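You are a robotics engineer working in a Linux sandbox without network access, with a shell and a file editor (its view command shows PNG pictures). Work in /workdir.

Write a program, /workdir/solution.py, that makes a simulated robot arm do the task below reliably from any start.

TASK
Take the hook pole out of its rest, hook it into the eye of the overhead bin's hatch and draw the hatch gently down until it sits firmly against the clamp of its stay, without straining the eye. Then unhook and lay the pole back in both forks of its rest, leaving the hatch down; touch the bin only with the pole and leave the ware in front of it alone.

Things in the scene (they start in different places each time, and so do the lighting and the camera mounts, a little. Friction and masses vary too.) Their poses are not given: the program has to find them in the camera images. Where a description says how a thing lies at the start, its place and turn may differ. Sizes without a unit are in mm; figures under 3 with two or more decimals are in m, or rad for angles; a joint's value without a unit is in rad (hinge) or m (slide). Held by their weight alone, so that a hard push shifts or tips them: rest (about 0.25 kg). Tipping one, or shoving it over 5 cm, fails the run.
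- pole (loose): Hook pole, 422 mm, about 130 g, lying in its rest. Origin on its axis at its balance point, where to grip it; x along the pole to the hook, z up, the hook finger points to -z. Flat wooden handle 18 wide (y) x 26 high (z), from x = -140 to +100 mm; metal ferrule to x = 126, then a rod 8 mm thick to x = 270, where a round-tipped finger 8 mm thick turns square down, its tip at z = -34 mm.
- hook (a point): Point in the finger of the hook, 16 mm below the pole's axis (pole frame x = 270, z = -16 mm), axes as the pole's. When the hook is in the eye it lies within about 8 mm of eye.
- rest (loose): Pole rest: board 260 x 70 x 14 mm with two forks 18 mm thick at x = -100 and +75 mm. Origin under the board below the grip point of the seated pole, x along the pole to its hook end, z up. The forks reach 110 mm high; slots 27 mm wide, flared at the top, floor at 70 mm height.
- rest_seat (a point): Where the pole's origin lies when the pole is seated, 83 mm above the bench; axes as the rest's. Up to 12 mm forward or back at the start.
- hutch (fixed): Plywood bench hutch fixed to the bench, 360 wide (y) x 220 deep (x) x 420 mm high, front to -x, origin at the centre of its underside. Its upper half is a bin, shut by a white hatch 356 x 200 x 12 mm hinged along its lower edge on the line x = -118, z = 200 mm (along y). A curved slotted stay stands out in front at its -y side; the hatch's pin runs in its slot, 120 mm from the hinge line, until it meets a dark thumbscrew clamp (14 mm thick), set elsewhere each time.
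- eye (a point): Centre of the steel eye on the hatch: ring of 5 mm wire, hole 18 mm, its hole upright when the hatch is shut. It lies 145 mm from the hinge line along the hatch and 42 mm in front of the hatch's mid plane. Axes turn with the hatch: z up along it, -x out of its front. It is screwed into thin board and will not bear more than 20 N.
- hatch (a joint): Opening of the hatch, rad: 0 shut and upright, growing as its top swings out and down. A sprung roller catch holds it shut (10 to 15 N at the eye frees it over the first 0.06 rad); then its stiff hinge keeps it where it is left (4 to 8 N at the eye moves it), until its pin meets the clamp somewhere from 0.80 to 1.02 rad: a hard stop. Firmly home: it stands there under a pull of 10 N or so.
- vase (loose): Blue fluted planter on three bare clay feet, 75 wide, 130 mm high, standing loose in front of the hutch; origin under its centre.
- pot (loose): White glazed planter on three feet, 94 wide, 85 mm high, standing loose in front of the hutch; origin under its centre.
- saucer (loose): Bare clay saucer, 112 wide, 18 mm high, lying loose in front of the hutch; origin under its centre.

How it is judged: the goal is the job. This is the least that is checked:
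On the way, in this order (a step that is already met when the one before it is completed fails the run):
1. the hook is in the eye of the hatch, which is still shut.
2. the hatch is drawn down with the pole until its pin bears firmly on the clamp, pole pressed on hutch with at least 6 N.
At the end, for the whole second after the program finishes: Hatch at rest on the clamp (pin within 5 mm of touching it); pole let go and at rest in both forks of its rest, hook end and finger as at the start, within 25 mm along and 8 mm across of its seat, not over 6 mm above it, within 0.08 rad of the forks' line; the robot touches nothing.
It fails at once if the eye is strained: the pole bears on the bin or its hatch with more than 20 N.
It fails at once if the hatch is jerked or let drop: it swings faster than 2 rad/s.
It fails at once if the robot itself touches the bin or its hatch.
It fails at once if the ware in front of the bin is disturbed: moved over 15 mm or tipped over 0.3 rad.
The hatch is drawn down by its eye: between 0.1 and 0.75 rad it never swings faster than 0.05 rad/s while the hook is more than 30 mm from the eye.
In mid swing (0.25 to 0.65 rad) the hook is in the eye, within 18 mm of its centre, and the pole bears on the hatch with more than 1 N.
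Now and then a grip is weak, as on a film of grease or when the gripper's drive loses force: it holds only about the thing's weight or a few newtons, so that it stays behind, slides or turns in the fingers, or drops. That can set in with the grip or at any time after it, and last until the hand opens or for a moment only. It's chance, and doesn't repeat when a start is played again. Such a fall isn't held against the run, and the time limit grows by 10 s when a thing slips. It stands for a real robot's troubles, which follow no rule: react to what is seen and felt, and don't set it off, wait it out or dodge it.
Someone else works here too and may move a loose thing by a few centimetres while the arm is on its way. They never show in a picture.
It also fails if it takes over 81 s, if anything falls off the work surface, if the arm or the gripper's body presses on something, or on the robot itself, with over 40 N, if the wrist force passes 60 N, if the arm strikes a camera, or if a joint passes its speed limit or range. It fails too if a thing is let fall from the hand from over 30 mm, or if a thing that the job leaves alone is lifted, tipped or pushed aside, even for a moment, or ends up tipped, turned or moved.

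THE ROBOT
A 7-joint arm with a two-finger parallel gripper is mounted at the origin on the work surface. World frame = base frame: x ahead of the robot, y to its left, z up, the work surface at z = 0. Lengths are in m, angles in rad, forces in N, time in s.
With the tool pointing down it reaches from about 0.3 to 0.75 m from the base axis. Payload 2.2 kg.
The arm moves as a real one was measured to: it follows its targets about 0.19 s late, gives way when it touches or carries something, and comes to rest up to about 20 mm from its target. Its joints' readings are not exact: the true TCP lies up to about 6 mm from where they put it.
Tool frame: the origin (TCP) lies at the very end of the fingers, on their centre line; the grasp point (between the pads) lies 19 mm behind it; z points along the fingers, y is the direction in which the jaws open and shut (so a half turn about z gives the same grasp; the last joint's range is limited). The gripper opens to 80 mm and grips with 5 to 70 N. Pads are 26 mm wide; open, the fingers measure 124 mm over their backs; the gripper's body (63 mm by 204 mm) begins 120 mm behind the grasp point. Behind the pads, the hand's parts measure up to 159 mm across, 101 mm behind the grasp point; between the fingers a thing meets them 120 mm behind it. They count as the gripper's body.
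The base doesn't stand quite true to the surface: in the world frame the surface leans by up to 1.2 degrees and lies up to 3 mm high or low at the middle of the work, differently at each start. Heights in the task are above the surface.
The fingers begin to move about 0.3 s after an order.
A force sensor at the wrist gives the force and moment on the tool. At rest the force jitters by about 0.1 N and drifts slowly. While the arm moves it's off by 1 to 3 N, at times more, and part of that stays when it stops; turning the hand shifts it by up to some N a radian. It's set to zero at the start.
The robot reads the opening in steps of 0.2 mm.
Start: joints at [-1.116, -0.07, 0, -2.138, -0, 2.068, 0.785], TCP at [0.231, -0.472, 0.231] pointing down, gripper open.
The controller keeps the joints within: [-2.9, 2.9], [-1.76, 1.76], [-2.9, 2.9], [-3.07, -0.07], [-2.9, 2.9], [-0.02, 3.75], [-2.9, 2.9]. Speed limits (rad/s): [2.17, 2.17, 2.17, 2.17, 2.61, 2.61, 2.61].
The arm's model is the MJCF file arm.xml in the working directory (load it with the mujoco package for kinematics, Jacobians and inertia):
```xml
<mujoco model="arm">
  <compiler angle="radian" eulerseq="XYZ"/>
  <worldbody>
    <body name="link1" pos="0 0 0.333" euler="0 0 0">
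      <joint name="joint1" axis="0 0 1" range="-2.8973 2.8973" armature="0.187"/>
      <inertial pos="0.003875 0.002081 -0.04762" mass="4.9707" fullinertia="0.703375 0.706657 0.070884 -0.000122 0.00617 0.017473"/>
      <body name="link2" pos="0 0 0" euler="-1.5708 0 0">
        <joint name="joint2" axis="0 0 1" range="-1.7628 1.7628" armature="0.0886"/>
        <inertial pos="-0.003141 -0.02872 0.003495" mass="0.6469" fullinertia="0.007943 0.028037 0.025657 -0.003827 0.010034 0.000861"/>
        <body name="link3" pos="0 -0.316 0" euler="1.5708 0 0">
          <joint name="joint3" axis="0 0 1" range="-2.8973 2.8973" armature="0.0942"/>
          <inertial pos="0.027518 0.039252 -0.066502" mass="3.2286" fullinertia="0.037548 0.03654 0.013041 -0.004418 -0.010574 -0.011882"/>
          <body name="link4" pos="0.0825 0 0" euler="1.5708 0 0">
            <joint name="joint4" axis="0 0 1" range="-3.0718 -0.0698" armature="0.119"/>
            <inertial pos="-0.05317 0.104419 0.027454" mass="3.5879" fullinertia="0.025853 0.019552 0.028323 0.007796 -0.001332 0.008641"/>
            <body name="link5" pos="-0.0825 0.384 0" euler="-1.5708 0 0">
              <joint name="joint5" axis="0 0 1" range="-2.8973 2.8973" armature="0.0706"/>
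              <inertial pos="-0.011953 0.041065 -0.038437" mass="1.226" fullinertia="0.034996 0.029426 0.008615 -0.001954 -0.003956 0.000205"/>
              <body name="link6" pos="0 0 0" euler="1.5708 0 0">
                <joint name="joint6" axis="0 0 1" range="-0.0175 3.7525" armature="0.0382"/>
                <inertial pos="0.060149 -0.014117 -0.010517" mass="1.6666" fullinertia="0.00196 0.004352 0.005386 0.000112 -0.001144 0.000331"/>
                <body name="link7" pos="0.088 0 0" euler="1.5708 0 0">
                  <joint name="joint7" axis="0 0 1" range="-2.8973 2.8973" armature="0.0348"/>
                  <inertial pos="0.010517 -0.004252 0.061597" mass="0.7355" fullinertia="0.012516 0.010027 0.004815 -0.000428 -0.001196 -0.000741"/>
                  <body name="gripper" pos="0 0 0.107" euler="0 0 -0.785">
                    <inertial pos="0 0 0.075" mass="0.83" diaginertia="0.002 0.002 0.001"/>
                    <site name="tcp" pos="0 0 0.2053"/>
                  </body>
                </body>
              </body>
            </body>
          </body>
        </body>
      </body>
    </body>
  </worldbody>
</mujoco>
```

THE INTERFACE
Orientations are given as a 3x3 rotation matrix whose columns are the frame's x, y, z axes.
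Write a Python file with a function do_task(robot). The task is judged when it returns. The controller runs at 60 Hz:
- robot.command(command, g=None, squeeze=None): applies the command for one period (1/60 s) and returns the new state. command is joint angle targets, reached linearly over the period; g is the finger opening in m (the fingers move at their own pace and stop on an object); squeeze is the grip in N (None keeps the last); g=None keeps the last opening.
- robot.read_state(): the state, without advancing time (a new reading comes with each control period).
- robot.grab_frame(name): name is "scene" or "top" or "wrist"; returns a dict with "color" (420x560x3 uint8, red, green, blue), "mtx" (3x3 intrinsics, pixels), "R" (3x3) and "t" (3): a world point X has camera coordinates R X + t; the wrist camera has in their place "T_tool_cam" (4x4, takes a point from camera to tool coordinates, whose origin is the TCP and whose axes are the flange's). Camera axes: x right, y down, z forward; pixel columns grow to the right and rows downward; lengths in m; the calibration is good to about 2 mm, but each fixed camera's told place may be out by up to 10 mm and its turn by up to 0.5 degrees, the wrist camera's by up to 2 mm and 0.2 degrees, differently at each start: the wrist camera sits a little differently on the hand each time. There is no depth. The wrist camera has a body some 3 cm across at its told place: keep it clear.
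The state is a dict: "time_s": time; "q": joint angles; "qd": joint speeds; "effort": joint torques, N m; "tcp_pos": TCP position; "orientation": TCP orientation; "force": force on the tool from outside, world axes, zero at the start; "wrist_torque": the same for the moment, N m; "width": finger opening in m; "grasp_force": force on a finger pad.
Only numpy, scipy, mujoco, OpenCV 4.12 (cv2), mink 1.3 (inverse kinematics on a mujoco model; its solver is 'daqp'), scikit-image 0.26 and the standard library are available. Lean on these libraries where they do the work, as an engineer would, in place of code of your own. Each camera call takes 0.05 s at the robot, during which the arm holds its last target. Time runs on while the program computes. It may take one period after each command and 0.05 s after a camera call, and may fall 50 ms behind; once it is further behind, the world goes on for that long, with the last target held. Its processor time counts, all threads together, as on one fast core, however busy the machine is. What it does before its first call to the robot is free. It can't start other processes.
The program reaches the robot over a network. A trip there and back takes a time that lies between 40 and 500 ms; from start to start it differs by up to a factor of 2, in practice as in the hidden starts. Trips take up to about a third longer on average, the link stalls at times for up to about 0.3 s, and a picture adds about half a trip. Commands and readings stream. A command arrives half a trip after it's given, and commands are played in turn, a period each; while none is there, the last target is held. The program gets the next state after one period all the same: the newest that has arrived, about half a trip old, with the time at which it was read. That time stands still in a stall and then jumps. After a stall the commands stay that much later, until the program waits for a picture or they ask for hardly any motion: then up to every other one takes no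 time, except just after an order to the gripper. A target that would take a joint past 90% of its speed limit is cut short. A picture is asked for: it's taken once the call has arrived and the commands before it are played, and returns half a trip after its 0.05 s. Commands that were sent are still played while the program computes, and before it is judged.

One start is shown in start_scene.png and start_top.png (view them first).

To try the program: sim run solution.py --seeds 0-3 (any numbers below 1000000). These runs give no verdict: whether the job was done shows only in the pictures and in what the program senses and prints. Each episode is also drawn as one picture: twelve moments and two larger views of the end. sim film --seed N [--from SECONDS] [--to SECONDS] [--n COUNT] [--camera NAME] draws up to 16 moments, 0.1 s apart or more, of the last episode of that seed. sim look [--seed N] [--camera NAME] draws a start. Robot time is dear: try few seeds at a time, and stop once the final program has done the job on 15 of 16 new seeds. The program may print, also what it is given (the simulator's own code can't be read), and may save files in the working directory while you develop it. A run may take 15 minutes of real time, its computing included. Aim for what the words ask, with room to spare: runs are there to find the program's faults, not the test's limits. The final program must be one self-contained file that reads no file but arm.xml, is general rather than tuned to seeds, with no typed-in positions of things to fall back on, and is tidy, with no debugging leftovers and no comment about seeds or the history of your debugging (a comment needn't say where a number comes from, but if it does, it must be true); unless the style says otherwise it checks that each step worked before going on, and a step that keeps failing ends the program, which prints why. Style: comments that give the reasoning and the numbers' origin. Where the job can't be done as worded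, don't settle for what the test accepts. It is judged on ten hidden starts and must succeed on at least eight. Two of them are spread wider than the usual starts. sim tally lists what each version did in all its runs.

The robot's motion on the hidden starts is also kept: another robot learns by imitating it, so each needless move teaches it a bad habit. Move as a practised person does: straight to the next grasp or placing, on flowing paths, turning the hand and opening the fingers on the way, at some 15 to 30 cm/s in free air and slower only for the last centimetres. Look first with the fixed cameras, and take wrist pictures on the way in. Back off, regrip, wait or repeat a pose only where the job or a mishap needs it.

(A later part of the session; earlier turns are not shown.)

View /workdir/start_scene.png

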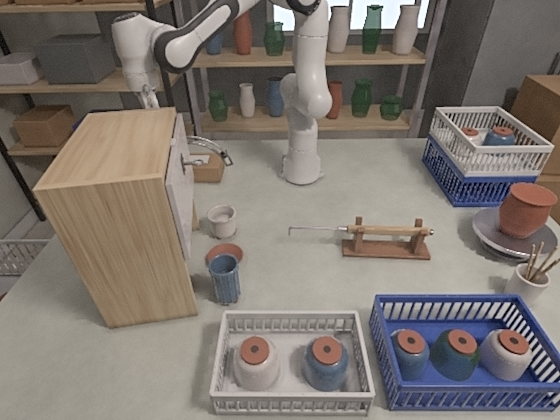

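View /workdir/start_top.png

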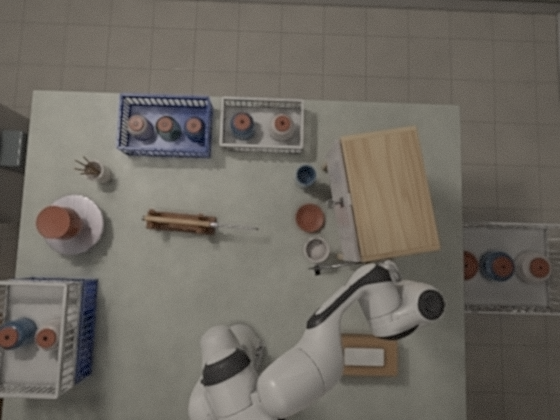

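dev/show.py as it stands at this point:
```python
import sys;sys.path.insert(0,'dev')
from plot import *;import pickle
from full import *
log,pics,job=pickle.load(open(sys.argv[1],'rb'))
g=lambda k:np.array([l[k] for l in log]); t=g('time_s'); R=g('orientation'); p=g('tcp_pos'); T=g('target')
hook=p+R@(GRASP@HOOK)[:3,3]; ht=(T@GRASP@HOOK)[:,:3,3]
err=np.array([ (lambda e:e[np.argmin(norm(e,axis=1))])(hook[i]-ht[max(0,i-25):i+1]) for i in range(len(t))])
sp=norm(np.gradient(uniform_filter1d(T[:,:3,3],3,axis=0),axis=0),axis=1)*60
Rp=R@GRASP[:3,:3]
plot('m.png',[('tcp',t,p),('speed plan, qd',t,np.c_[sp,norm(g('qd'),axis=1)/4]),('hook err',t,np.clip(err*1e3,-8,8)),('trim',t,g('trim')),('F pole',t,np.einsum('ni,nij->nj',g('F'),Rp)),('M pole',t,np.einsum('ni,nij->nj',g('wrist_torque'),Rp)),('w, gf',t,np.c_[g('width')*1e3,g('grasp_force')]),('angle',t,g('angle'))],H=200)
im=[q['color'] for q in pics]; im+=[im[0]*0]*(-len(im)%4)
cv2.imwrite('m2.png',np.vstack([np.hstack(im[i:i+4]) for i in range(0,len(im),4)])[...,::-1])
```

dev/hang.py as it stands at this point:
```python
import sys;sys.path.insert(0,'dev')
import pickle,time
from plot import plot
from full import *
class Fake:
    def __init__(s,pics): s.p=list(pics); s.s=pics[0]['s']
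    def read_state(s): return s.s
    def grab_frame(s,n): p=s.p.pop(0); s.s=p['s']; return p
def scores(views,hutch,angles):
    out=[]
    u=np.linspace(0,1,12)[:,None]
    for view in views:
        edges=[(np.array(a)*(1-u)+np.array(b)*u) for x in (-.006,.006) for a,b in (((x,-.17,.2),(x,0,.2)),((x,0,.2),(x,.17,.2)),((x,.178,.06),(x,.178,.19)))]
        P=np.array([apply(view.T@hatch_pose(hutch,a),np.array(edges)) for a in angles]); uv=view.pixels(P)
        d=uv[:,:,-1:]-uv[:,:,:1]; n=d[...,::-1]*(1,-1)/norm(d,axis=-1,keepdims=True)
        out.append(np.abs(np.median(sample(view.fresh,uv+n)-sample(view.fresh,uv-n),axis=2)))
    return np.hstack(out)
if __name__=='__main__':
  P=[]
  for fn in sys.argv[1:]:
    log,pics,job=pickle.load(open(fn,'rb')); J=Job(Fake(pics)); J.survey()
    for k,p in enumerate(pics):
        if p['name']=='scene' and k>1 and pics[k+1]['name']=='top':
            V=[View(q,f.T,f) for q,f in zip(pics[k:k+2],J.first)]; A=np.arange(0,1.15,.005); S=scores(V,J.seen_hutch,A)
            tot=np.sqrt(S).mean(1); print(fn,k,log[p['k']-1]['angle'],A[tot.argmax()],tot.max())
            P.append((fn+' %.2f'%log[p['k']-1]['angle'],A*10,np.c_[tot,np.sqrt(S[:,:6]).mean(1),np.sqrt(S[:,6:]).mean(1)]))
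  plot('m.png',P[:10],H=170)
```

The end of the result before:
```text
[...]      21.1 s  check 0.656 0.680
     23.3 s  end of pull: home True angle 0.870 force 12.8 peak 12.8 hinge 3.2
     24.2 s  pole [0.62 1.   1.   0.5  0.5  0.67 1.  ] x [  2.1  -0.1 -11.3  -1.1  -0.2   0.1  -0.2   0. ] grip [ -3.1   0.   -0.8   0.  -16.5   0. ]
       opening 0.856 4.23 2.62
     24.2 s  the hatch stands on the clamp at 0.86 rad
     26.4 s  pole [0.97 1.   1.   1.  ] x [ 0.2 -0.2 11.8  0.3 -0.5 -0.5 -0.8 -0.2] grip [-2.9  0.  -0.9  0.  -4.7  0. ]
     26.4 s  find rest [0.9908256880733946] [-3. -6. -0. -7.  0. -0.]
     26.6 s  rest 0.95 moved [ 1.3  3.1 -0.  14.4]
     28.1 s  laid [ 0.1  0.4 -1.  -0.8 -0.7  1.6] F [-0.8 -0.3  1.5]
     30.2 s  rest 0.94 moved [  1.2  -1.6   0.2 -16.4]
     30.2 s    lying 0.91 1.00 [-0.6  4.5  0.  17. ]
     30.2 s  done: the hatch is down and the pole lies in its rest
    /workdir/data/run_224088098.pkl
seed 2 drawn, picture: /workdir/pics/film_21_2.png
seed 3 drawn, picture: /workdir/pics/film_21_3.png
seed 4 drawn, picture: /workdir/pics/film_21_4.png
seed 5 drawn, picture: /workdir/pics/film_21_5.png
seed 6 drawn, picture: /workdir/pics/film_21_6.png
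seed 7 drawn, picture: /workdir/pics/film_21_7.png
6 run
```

```bash
cd /workdir; python dev/show.py data/run_224088098.pkl; python - <<'E'
import pickle,numpy as np
np.set_printoptions(precision=2,suppress=True,linewidth=160)
log,pics,job=pickle.load(open('data/run_224088098.pkl','rb'))
for l in log:
    if 6.7<l['time_s']<7.6: print(round(l['time_s'],2),round(l['tcp_pos'][2],4),round(l['width']*1e3,1),round(l['grasp_force'],1),l['F'],l['wrist_torque'])
E
```

View /workdir/m2.png

```text
6.71 0.0639 37.6 0.0 [-0.04  0.12  0.27] [-0.19  0.13  0.04]
6.72 0.0639 36.0 0.0 [0.09 0.25 0.24] [-0.2   0.11  0.05]
6.74 0.0638 34.3 0.0 [-0.01  0.1   0.2 ] [-0.19  0.12  0.05]
6.76 0.0637 32.7 0.0 [-0.18 -0.26  0.23] [-0.19  0.14  0.06]
6.78 0.0637 31.0 0.0 [ 0.08 -0.22  0.31] [-0.2   0.13  0.06]
6.78 0.0637 31.0 0.0 [-0.26 -0.19  0.22] [-0.2   0.13  0.06]
6.79 0.0636 29.4 0.0 [-0.26 -0.19  0.22] [-0.19  0.12  0.05]
6.81 0.0636 27.7 0.0 [-0.17 -0.01  0.23] [-0.2   0.13  0.06]
6.85 0.0636 23.5 0.2 [-0.26 -0.14  0.21] [-0.2   0.16  0.05]
6.87 0.0636 21.9 0.0 [-0.12 -0.09  0.32] [-0.2   0.23  0.04]
6.87 0.0636 21.9 0.0 [-0.85 -0.01  0.29] [-0.2   0.23  0.04]
6.88 0.0635 20.2 0.1 [-0.85 -0.01  0.29] [-0.2   0.33  0.05]
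6.92 0.0635 16.9 13.8 [-0.54 -0.21  0.12] [-0.15 -0.05  0.06]
6.92 0.0635 16.2 25.0 [0.78 0.26 0.66] [-0.13  0.    0.06]
6.93 0.0635 15.7 65.1 [0.42 0.01 0.23] [-0.19  0.07  0.03]
6.95 0.0635 15.7 70.0 [-0.05 -0.23  0.36] [-0.22  0.13  0.04]
6.97 0.0635 15.7 70.0 [-0.31 -0.18  1.01] [-0.21  0.1   0.04]
6.99 0.0635 15.7 70.0 [-0.17 -0.23  0.59] [-0.23  0.13  0.04]
7.01 0.0635 15.7 70.0 [-0.15 -0.38  1.12] [-0.25  0.12  0.05]
7.03 0.0635 15.7 70.0 [ 0.02 -0.27  0.25] [-0.22  0.14  0.04]
7.04 0.0635 15.7 70.0 [-0.12 -0.21  1.09] [-0.23  0.11  0.04]
7.06 0.0635 15.7 70.0 [-0.03 -0.2   0.53] [-0.23  0.13  0.04]
7.08 0.0635 15.7 70.0 [-0.1  -0.25  1.01] [-0.24  0.12  0.04]
7.09 0.0635 15.7 70.0 [ 0.07 -0.22  0.6 ] [-0.24  0.11  0.04]
7.11 0.0635 14.6 70.5 [ 0.   -0.18  0.71] [-0.2   0.1   0.05]
7.11 0.0635 14.6 70.5 [ 0.09 -0.21  0.41] [-0.2   0.1   0.05]
7.12 0.0635 15.3 39.2 [ 0.09 -0.21  0.41] [-0.23  0.11  0.04]
7.16 0.0635 16.9 12.7 [-0.03 -0.27  0.7 ] [-0.2   0.09  0.05]
7.17 0.0636 17.2 9.5 [-0.02 -0.   -0.16] [-0.2   0.12  0.06]
7.19 0.0637 17.2 8.2 [ 0.03  0.02 -0.72] [-0.23  0.2   0.05]
7.2 0.0637 17.4 7.9 [-0.27 -0.24 -0.65] [-0.22  0.19  0.06]
7.21 0.0638 17.4 7.7 [-0.37 -0.17 -0.69] [-0.21  0.17  0.06]
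7.22 0.064 17.4 7.4 [-0.32 -0.29 -0.79] [-0.22  0.19  0.06]
7.26 0.0647 17.4 7.2 [-0.42 -0.16 -0.7 ] [-0.21  0.17  0.05]
7.27 0.065 17.4 7.2 [-0.18 -0.11 -1.31] [-0.21  0.16  0.06]
7.28 0.0657 17.4 7.1 [ 0.03 -0.03 -1.15] [-0.2   0.15  0.06]
7.31 0.0671 17.4 7.1 [ 0.07 -0.09 -1.33] [-0.21  0.17  0.06]
7.33 0.0683 17.6 7.1 [-0.07  0.02 -1.34] [-0.21  0.18  0.05]
7.34 0.0697 17.6 7.1 [-0.19  0.53 -1.97] [-0.23  0.19  0.05]
7.36 0.0713 17.6 7.1 [-0.09  0.02 -1.94] [-0.22  0.2   0.06]
7.56 0.0839 17.4 7.1 [-0.16 -0.14  1.75] [-0.16 -0.08  0.06]
7.58 0.0837 17.4 7.1 [0.67 0.03 0.92] [-0.13 -0.06  0.04]
```

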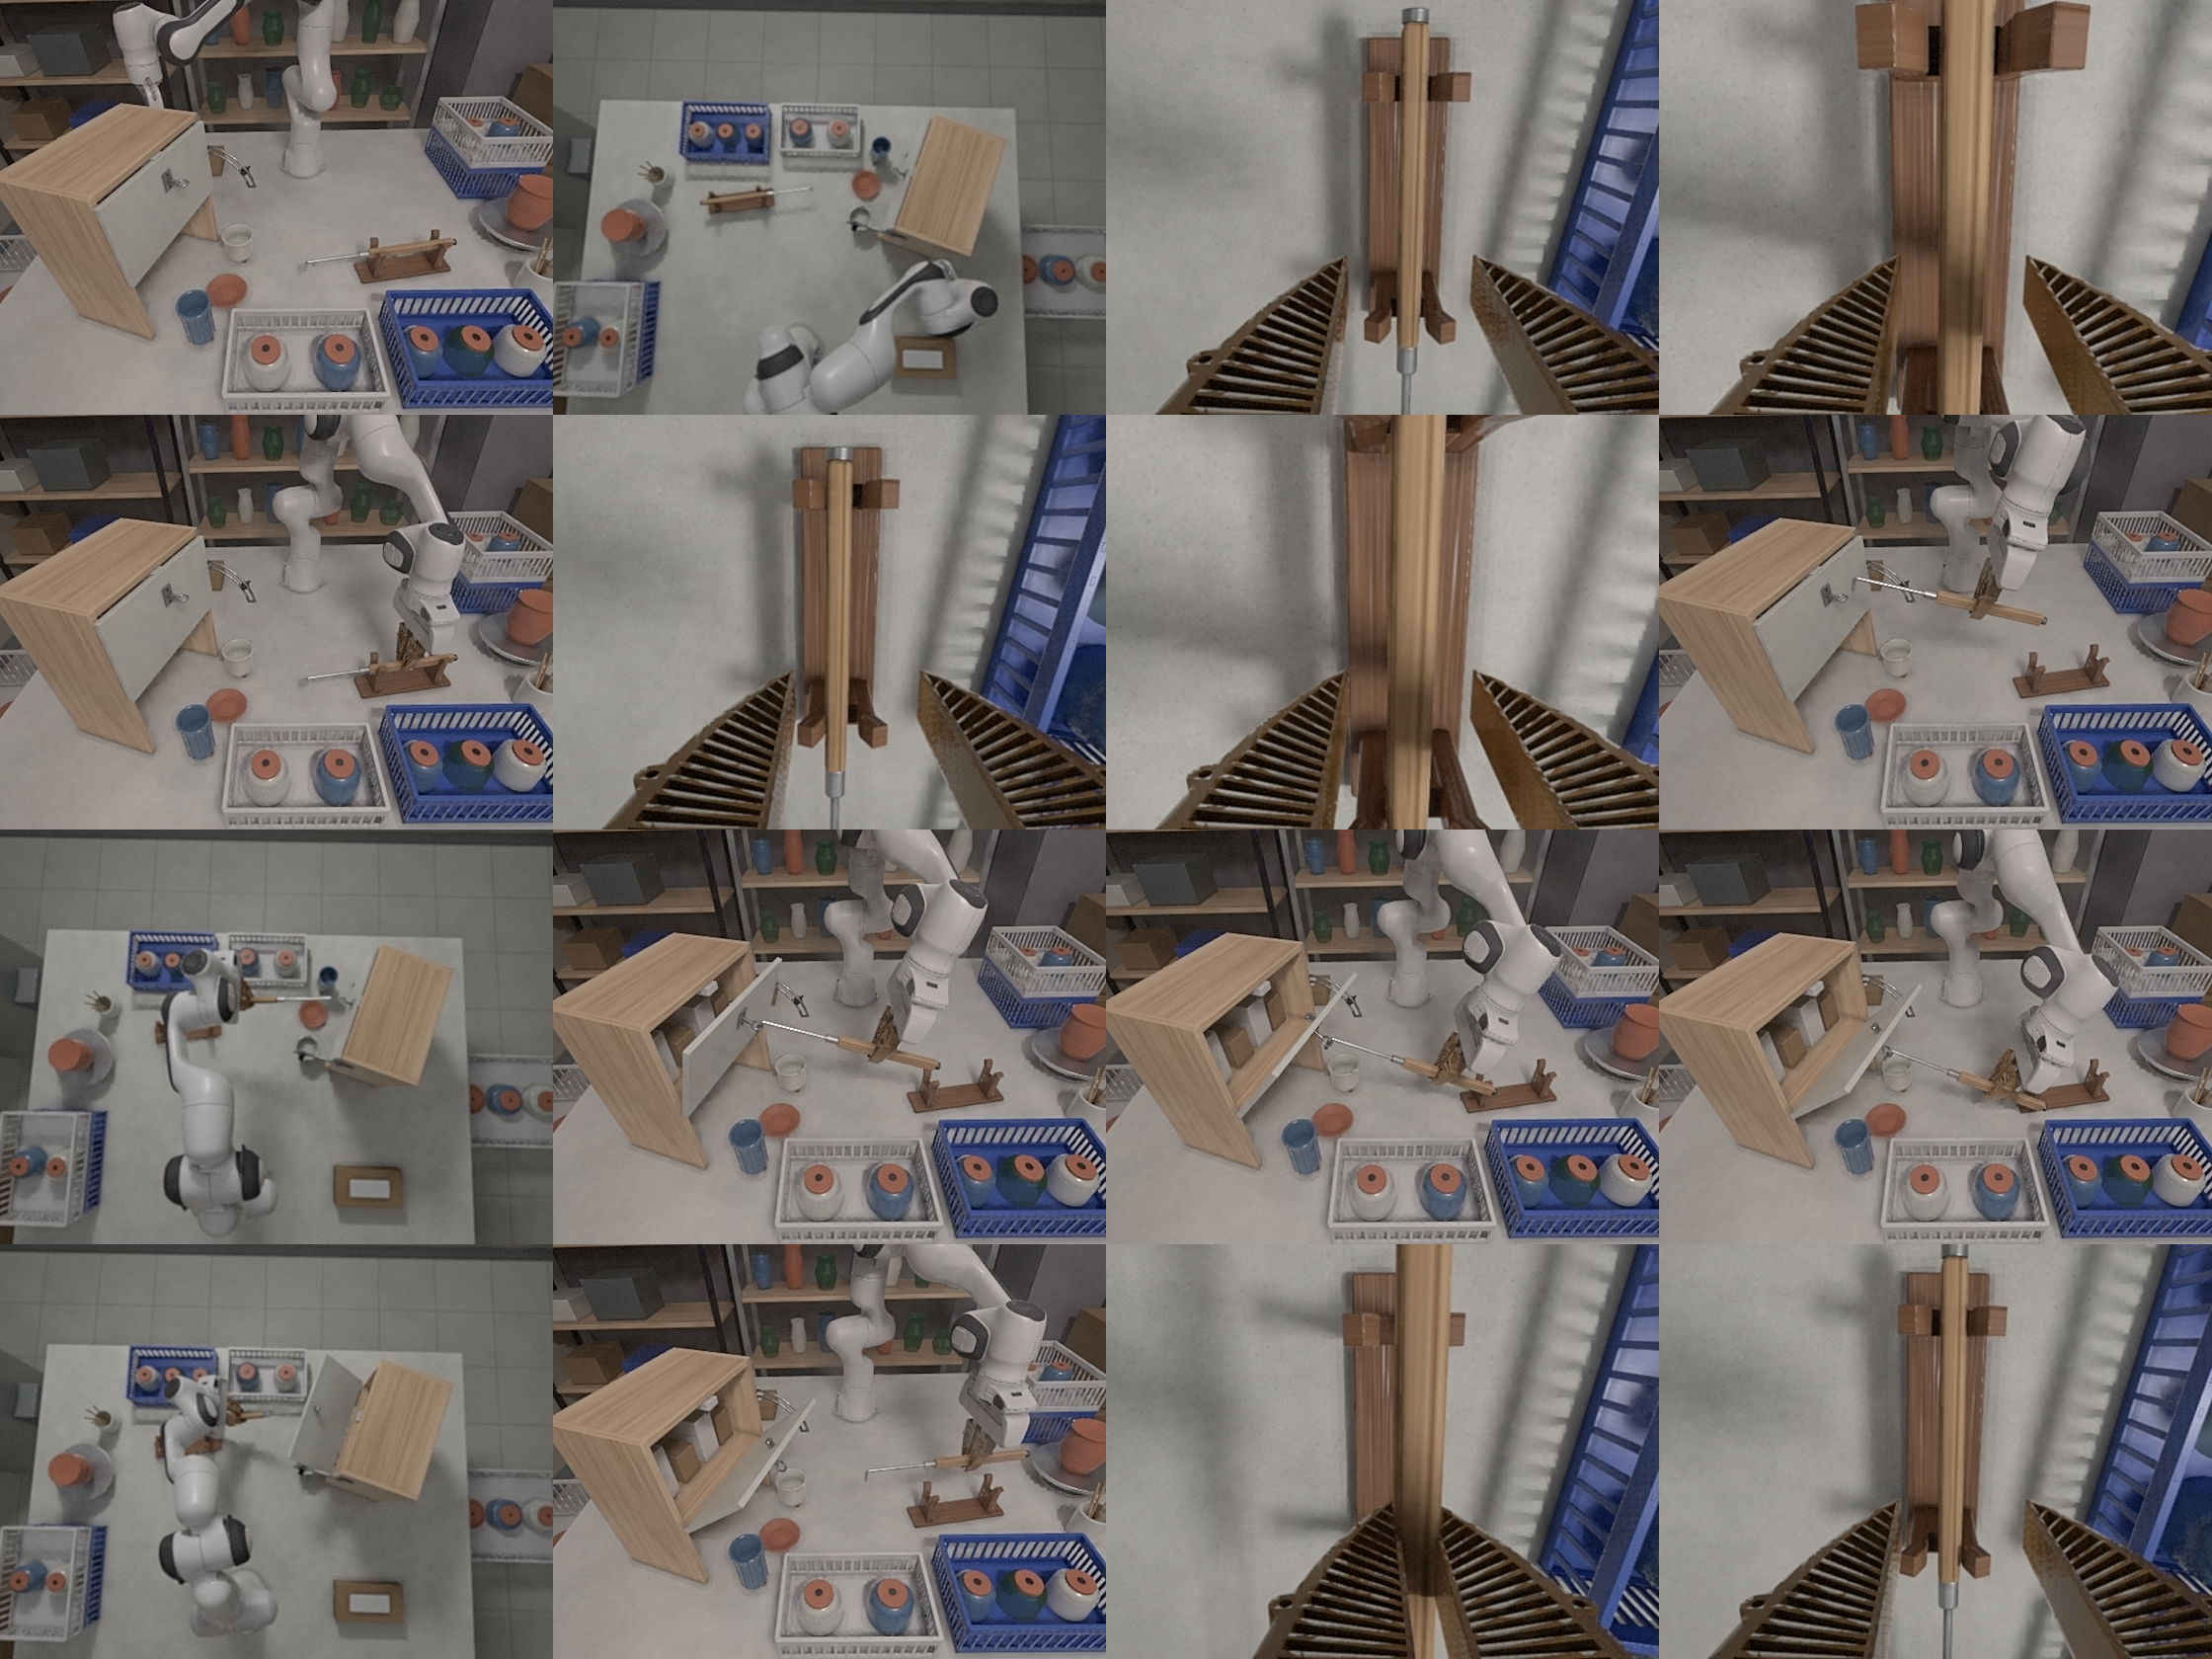

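```bash
cd /workdir; cat > dev/t6.py <<'E'
from hang import *
import glob
def opening(views,hutch,wc):
    u=np.linspace(0,1,12)[:,None]
    edges=np.array([[(1-u)*(x,*a)+u*(x,*b) for x in (-.006,.006)] for a,b in (((-.17,.2),(0,.2)),((0,.2),(.17,.2)),((.178,.06),(.178,.19)))])
    angles=np.arange(.04,1.1,.008); T=np.array([hatch_pose(hutch,a) for a in angles]); score=0
    for view in views:
        P=np.array([apply(view.T@t,edges) for t in T]); uv=view.pixels(P)
        d=uv[...,-1:,:]-uv[...,:1,:]; n=d[...,::-1]*(1,-1)/norm(d,axis=-1,keepdims=True)
        st=np.sqrt(np.minimum(*[np.abs(np.median(sample(im,uv+n)-sample(im,uv-n),axis=-1)) for im in (view.light,view.fresh)]))
        side=np.array([inv(view.T@t)[0,3] for t in T]); ends=np.array([inv(view.T@t)[:3,3] for t in T])
        endvis=np.c_[ends[:,2]>.2,ends[:,2]>.2,ends[:,1]>.178]
        near=(side[:,None,None]*np.array([-1,1])>0)
        crease=near&endvis[...,None]; hidden=~near&~endvis[...,None]
        w=np.where(crease,wc,np.where(hidden,0,1.))
        score=score+(st*w).sum((1,2))/w.sum((1,2))/len(views)
    a=angles[score.argmax()]; return a,score.max(),score[np.abs(angles-a)>.03].max()
for fn in sorted(glob.glob('data/run_*.pkl')):
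    log,pics,job=pickle.load(open(fn,'rb')); J=Job(Fake(pics)); J.survey()
    for k,p in enumerate(pics):
        if p['name']=='scene' and k>1:
            V=[View(q,f.T,f) for q,f in zip(pics[k:k+1+(pics[k+1]['name']=='top')],J.first)]
            print(fn[9:-4],len(V),'%.3f'%log[p['k']-1]['angle'],*[np.round(opening(V[:m],J.seen_hutch,wc),2) for m,wc in ((2,1),(2,.3),(1,.3))])
out=[]
for i in range(12):
    d=pickle.load(open(f'data/c{i}.pkl','rb')); top=View(d['top'],told(d['top'])); im=d['top']['color'].copy()
    a=(cv2.morphologyEx(top.light,cv2.MORPH_TOPHAT,np.ones((7,7)))>16)|(top.warm<-15); b=cv2.morphologyEx(top.light,cv2.MORPH_GRADIENT,np.ones((3,3)))>22
    im[b]=(0,0,255); im[a]=(255,0,0); out.append(im[80:300,90:400])
cv2.imwrite('m.png',cv2.resize(np.vstack([np.hstack(out[i:i+4]) for i in range(0,12,4)]),None,fx=1.5,fy=1.5)[...,::-1])
E
python dev/t6.py
```

View /workdir/m.png

```text
223543948 2 0.000 [0.04 1.48 1.36] [0.04 1.62 1.37] [0.05 1.45 1.22]
223543948 2 0.876 [0.86 5.   3.27] [0.86 4.91 3.43] [0.86 5.73 3.61]
223547598 2 0.000 [1.04 1.12 1.09] [0.05 1.2  1.13] [0.68 1.18 1.13]
223547598 2 0.899 [0.9  3.35 2.89] [0.9  3.51 2.61] [0.84 3.58 3.52]
224025409 2 0.000 [0.06 1.95 1.21] [0.06 2.35 1.34] [0.06 2.25 1.25]
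224025409 1 0.295 [0.34 7.96 3.81] [0.34 8.25 5.13] [0.34 8.25 5.13]
224025409 1 0.630 [0.66 4.5  2.57] [0.66 4.1  3.3 ] [0.66 4.1  3.3 ]
224025409 2 0.888 [0.9  3.71 2.93] [0.9  3.82 3.26] [0.9  4.12 2.97]
224025409 1 0.888 [0.9  4.23 3.08] [0.9  4.2  2.89] [0.9  4.2  2.89]
224026861 2 0.000 [0.04 1.39 1.2 ] [0.04 1.58 1.06] [0.7  1.32 1.24]
224026861 1 0.295 [0.33 6.8  3.81] [0.33 7.36 3.49] [0.33 7.36 3.49]
224026861 1 0.632 [0.66 7.33 3.79] [0.66 7.5  2.43] [0.66 7.5  2.43]
224026861 1 0.765 [0.78 6.34 3.64] [0.78 6.48 4.15] [0.78 6.48 4.15]
224026861 2 0.820 [0.81 5.69 3.33] [0.81 5.71 4.02] [0.81 6.17 4.21]
224026861 1 0.830 [0.81 6.42 3.38] [0.81 6.57 4.3 ] [0.81 6.57 4.3 ]
224030591 2 0.000 [0.81 0.83 0.82] [0.69 0.87 0.83] [0.65 1.13 1.11]
224030591 1 0.298 [0.32 7.24 4.32] [0.32 8.37 3.96] [0.32 8.37 3.96]
224030591 1 0.611 [0.68 5.73 3.31] [0.68 5.51 4.58] [0.68 5.51 4.58]
224030591 2 0.854 [0.82 4.96 3.1 ] [0.82 4.88 4.11] [0.82 5.5  4.28]
224030591 1 0.840 [0.82 5.17 2.93] [0.82 5.11 4.21] [0.82 5.11 4.21]
224034639 2 0.000 [0.06 1.23 0.97] [0.32 1.03 1.02] [0.4  1.33 1.33]
224034639 1 0.297 [0.32 6.88 4.23] [0.32 7.08 4.44] [0.32 7.08 4.44]
224034639 1 0.613 [0.63 5.72 3.36] [0.63 5.56 4.42] [0.63 5.56 4.42]
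224034639 1 0.934 [1.04 5.23 4.88] [1.04 5.12 4.89] [1.04 5.12 4.89]
224034639 2 0.977 [1.04 3.75 3.62] [1.01 3.82 3.75] [1.05 4.82 4.73]
224034639 2 0.977 [1.05 3.92 3.69] [1.   3.94 3.87] [1.06 5.16 4.96]
224034639 1 0.992 [1.1  4.15 4.11] [1.06 4.23 4.07] [1.06 4.23 4.07]
224075529 2 0.000 [0.07 1.65 1.19] [0.07 2.07 1.33] [0.06 1.92 1.32]
224075529 1 0.296 [0.33 8.48 4.45] [0.33 8.88 4.85] [0.33 8.88 4.85]
224075529 1 0.598 [0.66 3.98 2.48] [0.66 3.52 3.31] [0.66 3.52 3.31]
224075529 1 0.963 [0.96 4.8  3.71] [0.96 4.78 3.92] [0.96 4.78 3.92]
224075529 2 1.059 [1.03 3.77 3.08] [1.03 3.78 3.46] [1.03 4.15 3.82]
224075529 1 1.048 [1.03 4.72 3.6 ] [1.02 4.52 3.84] [1.02 4.52 3.84]
224088098 1 0.000 [0.7  0.72 0.72] [0.66 0.76 0.74] [0.66 0.76 0.74]
224088098 2 0.000 [0.7  0.79 0.68] [0.7  0.76 0.7 ] [0.7  0.88 0.84]
224088098 1 0.297 [0.33 5.54 3.02] [0.33 5.94 3.49] [0.33 5.94 3.49]
224088098 1 0.626 [0.66 5.44 3.07] [0.66 6.13 1.94] [0.66 6.13 1.94]
224088098 2 0.870 [0.86 4.26 2.62] [0.86 4.35 3.27] [0.86 5.59 2.93]
224088098 1 0.864 [0.86 5.   2.87] [0.86 5.58 2.95] [0.86 5.58 2.95]
```

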